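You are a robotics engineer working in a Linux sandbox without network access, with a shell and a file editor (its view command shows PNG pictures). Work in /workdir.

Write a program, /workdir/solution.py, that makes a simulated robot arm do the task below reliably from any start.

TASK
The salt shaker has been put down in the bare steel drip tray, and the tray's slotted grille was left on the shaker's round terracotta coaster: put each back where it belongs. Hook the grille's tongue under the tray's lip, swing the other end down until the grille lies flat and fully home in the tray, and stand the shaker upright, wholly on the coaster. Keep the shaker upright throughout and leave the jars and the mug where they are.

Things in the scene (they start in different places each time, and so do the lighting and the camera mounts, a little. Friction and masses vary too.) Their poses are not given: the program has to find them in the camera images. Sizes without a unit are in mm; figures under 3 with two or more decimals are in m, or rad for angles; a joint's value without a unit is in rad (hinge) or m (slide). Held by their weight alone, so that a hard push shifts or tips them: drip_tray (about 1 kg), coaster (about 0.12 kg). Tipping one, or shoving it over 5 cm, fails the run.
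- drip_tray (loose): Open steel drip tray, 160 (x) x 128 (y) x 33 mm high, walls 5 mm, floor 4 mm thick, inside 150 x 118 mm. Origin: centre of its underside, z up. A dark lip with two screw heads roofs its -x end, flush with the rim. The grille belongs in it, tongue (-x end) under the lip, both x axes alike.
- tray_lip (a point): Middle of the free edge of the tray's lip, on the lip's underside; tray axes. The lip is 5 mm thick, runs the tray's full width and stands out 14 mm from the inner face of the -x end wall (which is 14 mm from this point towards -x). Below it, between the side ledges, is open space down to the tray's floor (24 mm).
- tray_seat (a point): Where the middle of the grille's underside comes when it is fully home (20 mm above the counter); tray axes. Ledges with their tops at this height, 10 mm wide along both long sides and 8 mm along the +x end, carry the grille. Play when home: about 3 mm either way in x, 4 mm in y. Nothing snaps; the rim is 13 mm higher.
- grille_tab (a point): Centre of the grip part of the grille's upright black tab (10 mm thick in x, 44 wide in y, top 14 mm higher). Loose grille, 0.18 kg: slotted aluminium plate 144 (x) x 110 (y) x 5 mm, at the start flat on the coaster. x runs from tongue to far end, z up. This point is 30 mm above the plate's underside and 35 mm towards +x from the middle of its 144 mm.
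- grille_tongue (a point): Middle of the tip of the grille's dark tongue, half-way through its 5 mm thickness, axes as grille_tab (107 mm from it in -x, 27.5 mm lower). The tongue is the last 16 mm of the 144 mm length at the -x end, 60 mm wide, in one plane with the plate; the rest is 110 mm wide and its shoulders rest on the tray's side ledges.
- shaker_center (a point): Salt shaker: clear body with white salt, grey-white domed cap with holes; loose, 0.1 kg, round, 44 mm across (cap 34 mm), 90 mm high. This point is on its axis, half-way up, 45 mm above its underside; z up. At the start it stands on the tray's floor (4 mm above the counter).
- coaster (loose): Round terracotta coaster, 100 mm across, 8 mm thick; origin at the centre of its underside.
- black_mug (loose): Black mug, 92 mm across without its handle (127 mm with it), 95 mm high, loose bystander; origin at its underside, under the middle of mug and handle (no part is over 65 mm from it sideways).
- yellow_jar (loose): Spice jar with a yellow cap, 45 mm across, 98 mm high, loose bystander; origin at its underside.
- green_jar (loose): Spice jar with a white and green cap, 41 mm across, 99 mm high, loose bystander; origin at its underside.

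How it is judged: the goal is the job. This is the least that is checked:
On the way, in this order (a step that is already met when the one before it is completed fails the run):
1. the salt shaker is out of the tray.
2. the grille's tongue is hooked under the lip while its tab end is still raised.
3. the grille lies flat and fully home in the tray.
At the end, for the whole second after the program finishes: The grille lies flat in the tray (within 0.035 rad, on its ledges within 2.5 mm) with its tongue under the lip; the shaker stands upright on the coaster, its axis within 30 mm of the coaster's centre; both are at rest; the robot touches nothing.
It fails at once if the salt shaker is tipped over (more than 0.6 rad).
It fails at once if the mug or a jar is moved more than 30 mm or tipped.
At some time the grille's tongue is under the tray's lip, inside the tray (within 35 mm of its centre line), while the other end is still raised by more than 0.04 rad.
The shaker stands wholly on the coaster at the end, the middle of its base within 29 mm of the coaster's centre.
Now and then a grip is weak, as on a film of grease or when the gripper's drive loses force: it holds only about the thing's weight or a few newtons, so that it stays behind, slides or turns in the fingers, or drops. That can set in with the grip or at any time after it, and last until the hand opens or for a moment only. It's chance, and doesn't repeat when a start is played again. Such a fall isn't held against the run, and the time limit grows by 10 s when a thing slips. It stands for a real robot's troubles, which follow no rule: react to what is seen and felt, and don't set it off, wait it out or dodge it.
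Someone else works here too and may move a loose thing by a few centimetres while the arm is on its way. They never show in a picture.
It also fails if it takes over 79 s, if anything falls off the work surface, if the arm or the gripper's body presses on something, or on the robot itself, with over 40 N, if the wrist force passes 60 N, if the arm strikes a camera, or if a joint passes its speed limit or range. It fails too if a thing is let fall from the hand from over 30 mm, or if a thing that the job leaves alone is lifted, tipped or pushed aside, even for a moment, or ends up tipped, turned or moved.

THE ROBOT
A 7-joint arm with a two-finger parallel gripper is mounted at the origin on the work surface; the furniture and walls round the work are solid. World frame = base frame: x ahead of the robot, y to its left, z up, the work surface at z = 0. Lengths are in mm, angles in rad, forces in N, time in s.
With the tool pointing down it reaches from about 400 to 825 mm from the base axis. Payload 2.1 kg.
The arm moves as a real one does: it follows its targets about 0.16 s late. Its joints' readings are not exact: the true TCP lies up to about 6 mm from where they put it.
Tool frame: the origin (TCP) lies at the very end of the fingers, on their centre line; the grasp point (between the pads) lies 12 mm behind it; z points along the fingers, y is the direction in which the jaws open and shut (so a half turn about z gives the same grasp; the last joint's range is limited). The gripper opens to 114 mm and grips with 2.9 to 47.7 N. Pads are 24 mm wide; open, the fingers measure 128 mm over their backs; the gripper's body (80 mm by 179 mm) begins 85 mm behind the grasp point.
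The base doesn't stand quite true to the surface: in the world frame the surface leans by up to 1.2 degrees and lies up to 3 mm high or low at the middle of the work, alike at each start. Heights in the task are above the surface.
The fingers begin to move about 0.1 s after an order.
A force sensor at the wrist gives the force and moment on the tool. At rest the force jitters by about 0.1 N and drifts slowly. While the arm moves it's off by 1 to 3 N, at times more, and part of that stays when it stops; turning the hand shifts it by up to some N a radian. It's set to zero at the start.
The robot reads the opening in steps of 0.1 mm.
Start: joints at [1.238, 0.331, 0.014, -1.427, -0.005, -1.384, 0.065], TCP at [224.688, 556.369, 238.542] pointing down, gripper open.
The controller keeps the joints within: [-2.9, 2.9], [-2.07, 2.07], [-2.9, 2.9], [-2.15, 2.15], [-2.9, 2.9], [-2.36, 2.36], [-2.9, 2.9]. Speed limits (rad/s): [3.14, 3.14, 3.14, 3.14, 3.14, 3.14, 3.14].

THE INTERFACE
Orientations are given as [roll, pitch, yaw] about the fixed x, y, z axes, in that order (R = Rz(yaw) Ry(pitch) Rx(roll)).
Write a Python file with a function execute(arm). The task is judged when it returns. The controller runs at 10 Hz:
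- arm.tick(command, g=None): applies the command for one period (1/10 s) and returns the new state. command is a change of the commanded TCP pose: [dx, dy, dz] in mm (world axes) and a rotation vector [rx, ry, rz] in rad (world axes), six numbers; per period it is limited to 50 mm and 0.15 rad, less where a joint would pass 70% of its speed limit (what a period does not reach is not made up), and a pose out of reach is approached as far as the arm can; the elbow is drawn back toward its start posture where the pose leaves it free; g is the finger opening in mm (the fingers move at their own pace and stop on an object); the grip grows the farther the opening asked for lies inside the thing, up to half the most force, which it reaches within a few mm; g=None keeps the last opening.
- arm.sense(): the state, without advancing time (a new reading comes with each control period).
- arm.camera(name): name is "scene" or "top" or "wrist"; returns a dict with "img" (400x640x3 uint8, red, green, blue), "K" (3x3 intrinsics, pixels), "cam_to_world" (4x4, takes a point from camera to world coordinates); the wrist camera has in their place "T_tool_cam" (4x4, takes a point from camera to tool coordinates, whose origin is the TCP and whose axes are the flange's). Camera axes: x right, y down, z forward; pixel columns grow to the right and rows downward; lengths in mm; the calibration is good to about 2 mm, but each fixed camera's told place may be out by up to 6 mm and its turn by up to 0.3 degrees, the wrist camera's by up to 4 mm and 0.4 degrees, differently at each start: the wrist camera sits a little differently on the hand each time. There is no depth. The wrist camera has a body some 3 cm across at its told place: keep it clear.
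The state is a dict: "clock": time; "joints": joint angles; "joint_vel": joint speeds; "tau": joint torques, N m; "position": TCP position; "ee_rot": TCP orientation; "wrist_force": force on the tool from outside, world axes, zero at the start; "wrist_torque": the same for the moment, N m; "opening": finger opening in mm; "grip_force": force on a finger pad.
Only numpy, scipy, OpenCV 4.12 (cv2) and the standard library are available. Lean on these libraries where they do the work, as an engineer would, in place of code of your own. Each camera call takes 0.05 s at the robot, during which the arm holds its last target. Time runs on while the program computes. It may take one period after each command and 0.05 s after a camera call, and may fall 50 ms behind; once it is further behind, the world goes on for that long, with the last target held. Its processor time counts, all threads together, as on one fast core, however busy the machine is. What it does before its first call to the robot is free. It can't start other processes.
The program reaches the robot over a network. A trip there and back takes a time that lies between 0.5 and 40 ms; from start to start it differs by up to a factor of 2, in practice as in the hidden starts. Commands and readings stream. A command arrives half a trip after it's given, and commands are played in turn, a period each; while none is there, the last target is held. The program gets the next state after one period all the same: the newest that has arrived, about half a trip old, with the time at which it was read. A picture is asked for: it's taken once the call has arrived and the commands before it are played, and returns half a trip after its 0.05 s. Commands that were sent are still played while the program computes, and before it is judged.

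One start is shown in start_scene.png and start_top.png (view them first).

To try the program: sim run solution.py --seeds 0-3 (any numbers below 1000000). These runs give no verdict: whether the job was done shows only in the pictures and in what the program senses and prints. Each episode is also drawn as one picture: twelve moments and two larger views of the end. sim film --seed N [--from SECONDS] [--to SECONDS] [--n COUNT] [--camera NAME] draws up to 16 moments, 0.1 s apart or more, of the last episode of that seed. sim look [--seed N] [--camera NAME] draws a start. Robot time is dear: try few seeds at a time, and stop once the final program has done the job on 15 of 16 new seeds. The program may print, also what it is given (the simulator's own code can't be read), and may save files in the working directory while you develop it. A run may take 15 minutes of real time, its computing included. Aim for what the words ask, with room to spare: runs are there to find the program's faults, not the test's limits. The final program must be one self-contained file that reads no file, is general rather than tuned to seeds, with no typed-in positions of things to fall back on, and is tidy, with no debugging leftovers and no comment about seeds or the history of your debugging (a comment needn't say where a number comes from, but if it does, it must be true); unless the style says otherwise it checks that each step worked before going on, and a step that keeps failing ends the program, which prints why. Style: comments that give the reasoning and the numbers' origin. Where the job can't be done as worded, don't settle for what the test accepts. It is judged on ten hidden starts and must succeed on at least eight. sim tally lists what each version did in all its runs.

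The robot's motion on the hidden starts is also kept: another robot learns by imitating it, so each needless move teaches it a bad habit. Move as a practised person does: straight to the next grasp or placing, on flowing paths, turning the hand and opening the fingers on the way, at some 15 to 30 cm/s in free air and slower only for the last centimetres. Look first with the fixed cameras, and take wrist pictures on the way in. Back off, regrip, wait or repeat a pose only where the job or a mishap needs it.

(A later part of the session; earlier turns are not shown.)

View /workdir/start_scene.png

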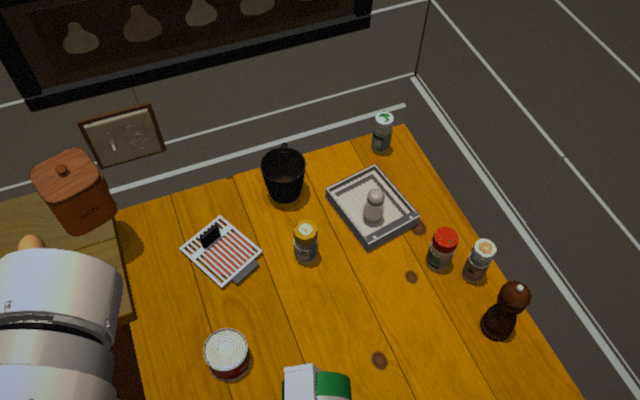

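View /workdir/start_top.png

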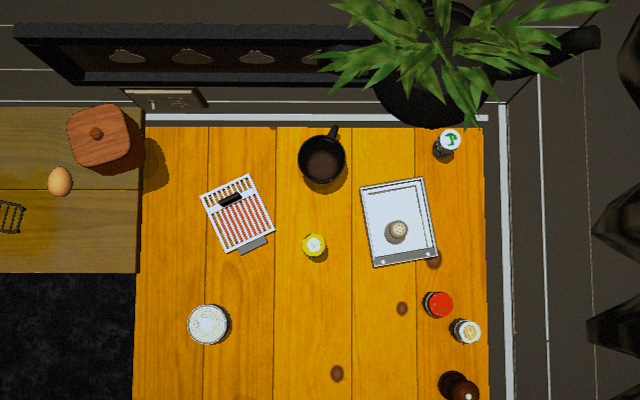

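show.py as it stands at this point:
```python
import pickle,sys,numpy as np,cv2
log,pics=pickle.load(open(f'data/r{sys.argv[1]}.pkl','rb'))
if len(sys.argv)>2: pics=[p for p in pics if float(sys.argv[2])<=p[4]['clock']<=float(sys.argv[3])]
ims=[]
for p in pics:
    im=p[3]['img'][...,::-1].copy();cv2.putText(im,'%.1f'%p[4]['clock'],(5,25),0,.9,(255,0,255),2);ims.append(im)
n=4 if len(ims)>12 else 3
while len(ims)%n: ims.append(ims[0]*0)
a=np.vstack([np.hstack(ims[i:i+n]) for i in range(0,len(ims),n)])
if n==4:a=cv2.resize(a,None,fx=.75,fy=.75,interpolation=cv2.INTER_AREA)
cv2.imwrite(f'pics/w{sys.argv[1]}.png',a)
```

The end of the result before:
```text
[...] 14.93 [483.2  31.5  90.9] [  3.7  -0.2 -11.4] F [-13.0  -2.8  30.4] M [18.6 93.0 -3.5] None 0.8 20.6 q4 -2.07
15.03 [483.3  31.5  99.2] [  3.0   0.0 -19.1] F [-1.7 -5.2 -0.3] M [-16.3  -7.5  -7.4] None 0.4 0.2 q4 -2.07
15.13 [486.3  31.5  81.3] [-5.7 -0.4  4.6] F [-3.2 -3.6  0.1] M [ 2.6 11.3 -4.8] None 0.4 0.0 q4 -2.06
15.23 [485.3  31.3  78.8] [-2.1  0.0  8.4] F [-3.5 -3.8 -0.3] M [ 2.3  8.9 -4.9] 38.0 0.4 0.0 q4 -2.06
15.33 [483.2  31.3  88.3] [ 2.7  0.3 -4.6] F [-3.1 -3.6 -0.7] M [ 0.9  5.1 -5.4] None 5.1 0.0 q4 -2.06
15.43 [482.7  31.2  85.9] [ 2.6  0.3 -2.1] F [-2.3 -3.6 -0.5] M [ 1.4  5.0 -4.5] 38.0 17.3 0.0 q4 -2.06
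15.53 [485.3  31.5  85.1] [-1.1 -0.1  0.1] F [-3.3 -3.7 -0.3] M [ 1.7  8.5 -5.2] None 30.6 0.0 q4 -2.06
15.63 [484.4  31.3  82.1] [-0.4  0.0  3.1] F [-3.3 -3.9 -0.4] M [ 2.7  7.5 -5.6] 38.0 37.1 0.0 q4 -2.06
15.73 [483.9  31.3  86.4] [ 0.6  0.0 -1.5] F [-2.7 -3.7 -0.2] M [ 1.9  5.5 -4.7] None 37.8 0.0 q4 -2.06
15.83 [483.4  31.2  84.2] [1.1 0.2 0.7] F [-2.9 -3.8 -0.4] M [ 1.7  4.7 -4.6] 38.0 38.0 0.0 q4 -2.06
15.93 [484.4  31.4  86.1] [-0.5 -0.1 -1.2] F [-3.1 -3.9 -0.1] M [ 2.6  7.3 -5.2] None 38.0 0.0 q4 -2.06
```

```bash
cd /workdir && cat -n solution.py | sed -n '897,$p'; cat full.txt | cut -c1-200 | tail -120
```

```bash
cd /workdir && python3 show.py 30; ls pics | grep _30; cat rp.py; sim tally | tail -30
```

```text
   897	    def tab_grasp(self):
   898	        """The pads lie on the tab's flat faces, which fixes the grille's tilt. Of the two ways round, take
   899	        the one that turns the hand least, unless the last joint would near its limit here or at the tray."""
   900	        def last_joint(T, turn=0.0):
   901	            return np.angle(np.exp(1j * (np.arctan2(T[1, 3], T[0, 3]) - yaw_of(T) - turn)))
   902	
   903	        def cost(side):
   904	            here, there = (last_joint(T, side * np.pi / 2) for T in (self.grille, self.tray))
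   905	            return abs(here - last_joint(self.hand.target)) + 10 * (max(abs(here), abs(there)) > 2.45)
   906	
   907	        side = min((-1, 1), key=cost)
   908	        return self.grille @ pointing_down((35, 0, TAB_GRIP), side * np.pi / 2)
   909	
   910	    def fit_grille(self):
   911	        hand = self.hand
   912	        if self.grille[2, 2] < np.cos(0.6):
   913	            raise Mishap("the grille leans too steeply to be taken by its tab")
   914	        self.reach_for("grille", self.tab_grasp, self.see_grille, TAB_OPEN, 44 + 16 - TAB_GRIP,
   915	                       self.tray[2, 3] + CLEAR + 5)
   916	        width = hand.close(0)
   917	        dbg('closed', width, hand.state['grip_force'])
   918	        view = hand.look()
   919	        if not (TAB_LOST < width < 13 and hand.state["grip_force"] > FIRM and self.see_grille(view)):
   920	            hand.release(TAB_OPEN)
   921	            raise Mishap("no firm grip on the tab")
   922	        # The pads set the grille's tilt more exactly than the picture shows it.
   923	        self.grille = self.grille @ pose(rotvec=(0, -np.arcsin(self.grille[:3, 0] @ view.tool[:3, 2]), 0))
   924	        dbg('  held', fmt(inv(view.tool) @ self.grille))
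   925	        # Its pose in the fingers, and the same as the less exact fit gives it that also works over the tray.
   926	        self.held = inv(view.tool) @ self.grille
   927	        self.held_look = inv(view.tool) @ best_grille(view, [self.grille])[0]
   928	        self.grille_moved, taken_at = True, hand.now
   929	        try:
   930	            self.carry_grille()
   931	        except Mishap as why:
   932	            print(f"Letting go of the grille: {why}.")
   933	            with suppress(Mishap):  # meeting something on the way down means that it has landed
   934	                self.lower_grille(taken_at)
   935	        self.grille = hand.now @ self.held
   936	        if hand.state["opening"] < TAB_LOST:  # it has fallen: keep the fingers from coming down on it
   937	            self.grille = at_height(self.grille, self.counter_z(self.grille[:3, 3]) + 15)
   938	            hand.watch = None
   939	            hand.step(raised(hand.now, 12))
   940	            hand.glide([(raised(hand.target, 15), 0)], CARRY)
   941	        hand.release(TAB_OPEN)
   942	        view = hand.look()
   943	        if not self.find_grille(view):
   944	            self.look_around("grille", at(self.grille, (35, 0, 0)), self.see_grille)
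   945	        elif outside(self.tray, TRAY_HALF, self.grille[:3, 3]) == 0:
   946	            view.hide(self.grille, GRILLE_SOLIDS)
   947	            self.see_tray(view)
   948	        if not self.grille_home():
   949	            raise Mishap("the grille is not yet home")
   950	
   951	    def follow_slide(self, view):
   952	        """Note how the grille has moved in the fingers since the last picture; returns that, or None."""
   953	        was = view.tool @ self.held_look
   954	        G, share = fit(view, GRILLE_EDGES, was, (5, 5, 5, 0.05, 0.05, 0.05), (4, 2), cues=ANY_CUE)
   955	        if share < 0.7:
   956	            G, share = best_grille(view, [was @ pose((0, 0, -z)) for z in (0, 7, 14, 21)])
   957	        moved = gap(was, G)
   958	        dbg('  slide', moved, round(share, 2))
   959	        if share < 0.58:
   960	            return None
   961	        if norm(moved[:3]) > 1.5 or norm(moved[3:]) > 0.02:  # less is the fit's own scatter
   962	            self.held, self.held_look = self.held @ inv(was) @ G, inv(view.tool) @ G
   963	        return moved
   964	
   965	    def lower_grille(self, taken_at):
   966	        """Put the grille down on what is below it, so that it can be gripped afresh. A weak grip hardly
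   967	        feels it land, so the hand goes no lower than it would with the grille gripped as at first."""
   968	        hand = self.hand
   969	        hand.watch = None
   970	        hand.velocity *= 0
   971	        if hand.state["opening"] < TAB_LOST:
   972	            return
   973	        slid = 25.0 if self.follow_slide(hand.look()) is None else max(0.0, self.held[2, 3] - TAB_GRIP)
   974	        if apart(hand.target, taken_at) < 15:
   975	            hand.set_down([(at_height(taken_at, hand.now[2, 3]), 5)], taken_at, empty=TAB_LOST, early=slid + 3, late=1)
   976	            return
   977	        centre = at(hand.now @ self.held, (0, 0, 0))
   978	        rest = at_height(hand.target, self.counter_z(centre) + 28 + TAB_GRIP)
   979	        hand.set_down([], rest, empty=TAB_LOST, early=slid + 25, late=2 if outside(self.tray, TRAY_HALF, centre) < 60 else 28)
   980	
   981	    def carry_grille(self):
   982	        """From the grip to the seat."""
   983	        hand = self.hand
   984	
   985	        def watch():
   986	            if hand.state["opening"] < TAB_LOST:
   987	                raise Mishap("it has slipped out")
   988	            if lifting and hand.state["grip_force"] < FIRM:
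   989	                raise Mishap("the grip is weak")
   990	
   991	        def hover():
   992	            return self.in_tray(ENTRY_X, HOVER_Z, tilt) @ inv(self.held)
   993	
   994	        # The far end must clear the rim, which takes 0.12 rad. Tilting draws the wrist towards the base,
   995	        # so a near tray allows little more than that.
   996	        tilt = np.clip((norm(at(self.tray, (35, 0, 0))[:2]) - NEAREST) / WRIST, 0.14, 0.2)
   997	        on_tray = outside(self.tray, TRAY_HALF, self.grille[:3, 3]) == 0
   998	        lifting, hand.watch = not on_tray, watch
   999	        if on_tray:
  1000	            self.unhook(tilt)
  1001	        else:
  1002	            # Lift, and make sure of the grip before passing over the shaker and the jars. Once past
  1003	            # that point the tray is the nearest place to put it, whatever the grip does.
  1004	            hand.glide([(raised(hand.target, 45), 0)], CARRY, end_speed=SLOW)
  1005	            moved = self.follow_slide(hand.look())
  1006	            if moved is None or norm(moved[:3]) > 4:
  1007	                raise Mishap("it slides in the fingers")
  1008	            lifting = False
  1009	            height = max(self.tray[2, 3], self.coaster[2] - 8) + CLEAR + TAB_GRIP + 5
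  1010	            hand.glide(hand.route(hover(), height), end_speed=HOOK)
  1011	        for _ in range(4):
  1012	            if norm((hand.target - hover())[:3, 3]) > 1:
  1013	                hand.glide([(at_height(hover(), max(hover()[2, 3], hand.target[2, 3])), 15), (hover(), 0)], SLOW)
  1014	                hand.hold()
  1015	            # Grille and tray are measured in one picture, so the camera's and the arm's errors cancel.
  1016	            view = hand.look()
  1017	            if self.follow_slide(view) is None or self.held[2, 3] > TAB_GRIP + 18:
  1018	                raise Mishap("it has slid too far in the fingers")
  1019	            view.hide(view.tool @ self.held, GRILLE_SOLIDS)
  1020	            if not self.see_tray(view):
  1021	                self.look_past_grille()
  1022	            elif norm((hand.target - hover())[:3, 3]) < 8 and self.hook(tilt):
  1023	                return
  1024	        raise Mishap("it does not go into the tray")
  1025	
  1026	    def look_past_grille(self):
  1027	        """The grille hides too much of a tray that has been moved: rise and step aside to see it."""
  1028	        hand = self.hand
  1029	        aside = raised(hand.target, CLEAR - HOVER_Z + 10) @ pose((-80, 0, 0))
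  1030	        hand.glide(hand.route(aside, aside[2, 3]), CARRY)
  1031	        hand.hold()
  1032	        view = hand.look()
  1033	        view.hide(view.tool @ self.held, GRILLE_SOLIDS)
  1034	        self.see_tray(view)
  1035	
  1036	    def hook(self, tilt):
  1037	        """Down in front of the lip, forward until the tongue is under it, then swing down about the shoulders."""
  1038	        hand = self.hand
  1039	
  1040	        def tool(x, z, tilt):
  1041	            return self.in_tray(x, z, tilt) @ inv(self.held)
  1042	
  1043	        try:
  1044	            hand.glide([(tool(ENTRY_X, 44, tilt), 6), (tool(ENTRY_X, 32, tilt), 0)], 70, end_speed=HOOK)
  1045	            hand.glide([(tool(ENTRY_X, SLIDE_Z + 0.5, tilt), 4), (tool(HOME_X, SLIDE_Z, tilt), 3),
  1046	                        (tool(HOME_X, SLIDE_Z, 0), 0)], HOOK, end_speed=CREEP, give=True)
  1047	        except Mishap as why:
  1048	            if hand.state["opening"] < TAB_LOST:
  1049	                raise
  1050	            print(f"Taking the grille out again: {why}.")
  1051	            self.unhook(tilt)
  1052	            return False
  1053	        hand.set_down([], tool(HOME_X, SEAT_Z, 0), empty=TAB_LOST, early=5.5, late=4)
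  1054	        return True
  1055	
  1056	    def unhook(self, tilt):
  1057	        """Lift the grille off the tray without catching the lip: tab end up, draw it back, then rise."""
  1058	        hand = self.hand
  1059	        shoulders = hand.target @ self.held @ pose((-56, 0, 0))
  1060	        x, _, z = at(inv(self.tray), shoulders[:3, 3])
  1061	        tilted = shoulders @ pose(rotvec=(0, min(0.0, np.arcsin(shoulders[2, 0]) - tilt), 0))
  1062	        tilted = raised(tilted, 1) @ pose((56, 0, 0)) @ inv(self.held)
  1063	        drawn = pose(self.tray[:3, 0] * (max(0.0, ENTRY_X - x) if z < 28 else 0.0)) @ tilted
  1064	        hand.glide([(tilted, 3), (drawn, 4), (raised(drawn, max(HOVER_Z - z, 10)), 0)], 60)
  1065	
  1066	
  1067	def execute(arm):
  1068	    try:
  1069	        job = Job(arm)
  1070	    except Mishap as why:
  1071	        print(f"Stopped: {why}.")
  1072	        return
  1073	    for name, step in (("Parking the shaker", job.park_shaker), ("Fitting the grille", job.fit_grille),
  1074	                       ("Standing the shaker on the coaster", job.return_shaker)):
  1075	        for _ in range(TRIES):
  1076	            try:
  1077	                step()
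  1078	                break
  1079	            except Mishap as why:
  1080	                print(f"{name}: {why}.")
  1081	        else:
  1082	            print(f"Stopped: {name.lower()} failed {TRIES} times.")
  1083	            return
  1084	    print("Done: the grille is home and the shaker stands on its coaster.")
  1085	
  1086	
  1087	def dbg(*a): print(*a)
  1088	def fmt(T): return np.r_[T[:3, 3], np.degrees(Rotation.from_matrix(T[:3, :3]).as_euler('xyz'))].round(1)
seed 30: ran (27.97 s, 2.77 s of it while the program computed)
  peaks (forces smoothed over 0.04 s; joint_speed as a share of its limit): {'wrist_N': 14.46, 'joint_speed': 0.48}
  printed:
    top [436.8  30.3   0.9  -0.    0.    3.4] [ 420.5 -282.4    8.6   -0.    -0.    23.1] [436.8  30.3   4.9]
    mount [-1.6  0.7  0.1  0.   0.1  0. ] 0.7457627118644068
      tray 2.5 [439.9  35.2   8.5   0.4  -0.4   3.7] 0.93
      cap 2.5 [428.41  38.19 102.47] 0.07
      tray 3.3 [439.5  37.5   7.1   0.8  -0.1   4. ] 1.01
      cap 3.3 [441.04  34.96 101.78] 0.2
      tray 4.3 [439.7  37.5   7.2   1.3   0.    4. ] 1.0
      cap 4.3 [441.19  35.2  101.16] 0.22
      arrival [-0.09  0.98 -1.67 -0.   -0.    0.  ]
    closed 37.62 23.533714202349074
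      tray 5.9 [439.7  36.6   7.3   1.3   0.    3.8] 0.96
      glimpse 5.9 [ 426.2 -273.5    8.2   -0.    -0.    23.5] 0.98
    set down 7.4 0.5
      cap 7.7 [ 453.01 -113.6    94.03] 0.22
      grille 9.7 [ 427.3 -274.     7.7    0.8   -1.5   23.7] 1.0
      grille 10.5 [ 427.2 -274.2    7.1    0.9   -1.    23.7] 0.99
      arrival [-0.4  -0.09 -2.23  0.01  0.    0.  ]
    closed 9.9 23.721098005771637
      grille 11.1 [ 427.6 -274.2    7.7    1.    -1.6   23.5] 0.99
      held [   0.7   34.    14.  -179.6    0.   -89.9]
      slide [ 0.2  -0.01 -0.28  0.   -0.    0.  ] 1.0
    DROP 12.6417 [ -14.48 -202.71  135.36]
    Letting go of the grille: it has slipped out.
      find grille 14.0 [425.3 -68.2  36.2  19.1 -17.1  11.6] 0.87 3
    home [ -21.19 -102.95   11.25    0.33   -0.27    0.19]
    Fitting the grille: the grille is not yet home.
      grille 15.3 [425.7 -66.   35.4  19.4 -17.7  11.6] 0.59
      find grille 15.3 [425.5 -65.3  34.1  19.2 -17.3  11.7] 0.57 5
      grille 17.5 [425.2 -68.3  36.   18.9 -17.1  11.6] 0.64
      find grille 17.5 [425.3 -68.3  36.7  19.  -17.3  11.7] 0.68 1
    Fitting the grille: the grille was not where expected.
      grille 18.5 [426.3 -66.4  35.3  19.4 -17.9  11.4] 0.58
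      find grille 18.5 [426.1 -65.7  33.9  19.1 -17.3  11.6] 0.56 5
      grille 20.5 [425.2 -68.3  36.3  18.7 -17.2  11.5] 0.64
      find grille 20.5 [425.3 -68.3  36.6  18.8 -17.3  11.7] 0.67 1
    Fitting the grille: the grille was not where expected.
      grille 21.5 [426.2 -66.   35.3  19.5 -17.9  11.4] 0.58
      find grille 21.5 [426.1 -65.2  33.8  19.1 -17.2  11.7] 0.59 5
      grille 23.5 [425.2 -68.3  36.4  18.6 -17.3  11.6] 0.63
      find grille 23.5 [425.3 -68.3  36.7  18.9 -17.3  11.7] 0.67 1
    Fitting the grille: the grille was not where expected.
      grille 24.5 [426.3 -65.9  35.4  19.4 -18.   11.4] 0.58
      find grille 24.5 [426.2 -65.2  33.9  19.1 -17.3  11.7] 0.58 5
      grille 26.7 [425.2 -68.4  36.3  18.7 -17.3  11.6] 0.63
      find grille 26.7 [425.3 -68.3  36.7  18.8 -17.3  11.7] 0.67 1
    Fitting the grille: the grille was not where expected.
    Stopped: fitting the grille failed 5 times.
seed 30 drawn, picture: /workdir/pics/film_51_30.png
1 run
```

```text
film_51_30.png
import solution as S
from solution import *
import pickle,sys
np.set_printoptions(precision=2,suppress=True,linewidth=200)
class B:
    def sense(s): return s.p[4]
    def camera(s,n): return s.p[3]
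def views(seed):
    log,pics=pickle.load(open(f'data/r{seed}.pkl','rb'))
    b=B();b.p=pics[0];h=Hand(b);out={}
    for i,p in enumerate([p for p in pics if p[0]=='wrist']):
        b.p=p;h.state=p[2];out[round(p[4]['clock'],1)]=h.look();out[round(p[4]["clock"],1)].img=p[3]["img"]
    return out
def draw(v,items,k=3,crop=(200,100,640,400)):
    im=cv2.resize(v.img[...,::-1],None,fx=k,fy=k,interpolation=cv2.INTER_CUBIC)
    for T,E,col in items:
        p=E[:,:3].copy();eye=at(inv(T),v.T[:3,3]);p[:,2]-=E[:,9]*(np.sum((eye-p)*E[:,6:9],1)>0)
        for u in v.project(at(T,p)): cv2.circle(im,tuple(((u+.5)*k).astype(int).tolist()),1,col,-1)
    return im[crop[1]*k:crop[3]*k,crop[0]*k:crop[2]*k]
def P(x): 
    return pose(x[:3],Rotation.from_euler('xyz',np.radians(x[3:])).as_rotvec())
versions 1-9: 39 runs
version 10, dev.py: 1 runs, on seeds 19; peak wrist force 10 N, highest fall 48 mm, largest shift of a thing to be left alone 0 mm
version 11, dev.py: 1 runs, on seeds 20; peak wrist force 11 N, highest fall 62 mm, largest shift of a thing to be left alone 0 mm
version 12, dev.py: 1 runs, on seeds 21; peak wrist force 30 N, highest fall 22 mm, largest shift of a thing to be left alone 0 mm
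version 13, dev.py: 1 runs, on seeds 22; peak wrist force 16 N, highest fall 2 mm, largest shift of a thing to be left alone 0 mm
version 14, dev.py: 1 runs, on seeds 23; peak wrist force 22 N, highest fall 9 mm, largest shift of a thing to be left alone 0 mm
version 15, dev.py: 1 runs, on seeds 24; peak wrist force 17 N, highest fall 2 mm, largest shift of a thing to be left alone 0 mm
version 16, dev.py: 1 runs, on seeds 25; peak wrist force 12 N, highest fall 9 mm, largest shift of a thing to be left alone 0 mm
version 17, dev.py: 1 runs, on seeds 26; peak wrist force 27 N, highest fall 3 mm, largest shift of a thing to be left alone 0 mm
version 18, dev.py: 1 runs, on seeds 27; peak wrist force 15 N, highest fall 4 mm, largest shift of a thing to be left alone 0 mm
version 19, dev.py: 1 runs, on seeds 28; peak wrist force 14 N, highest fall 6 mm, largest shift of a thing to be left alone 0 mm
version 20, dev.py: 1 runs, on seeds 29; peak wrist force 31 N, highest fall 15 mm, largest shift of a thing to be left alone 0 mm
version 21, dev.py: 1 runs, on seeds 30; peak wrist force 14 N, highest fall 19 mm, largest shift of a thing to be left alone 5 mm
The program as it stands hasn't run.
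```

View /workdir/pics/w30.png

View /workdir/pics/film_51_30.png

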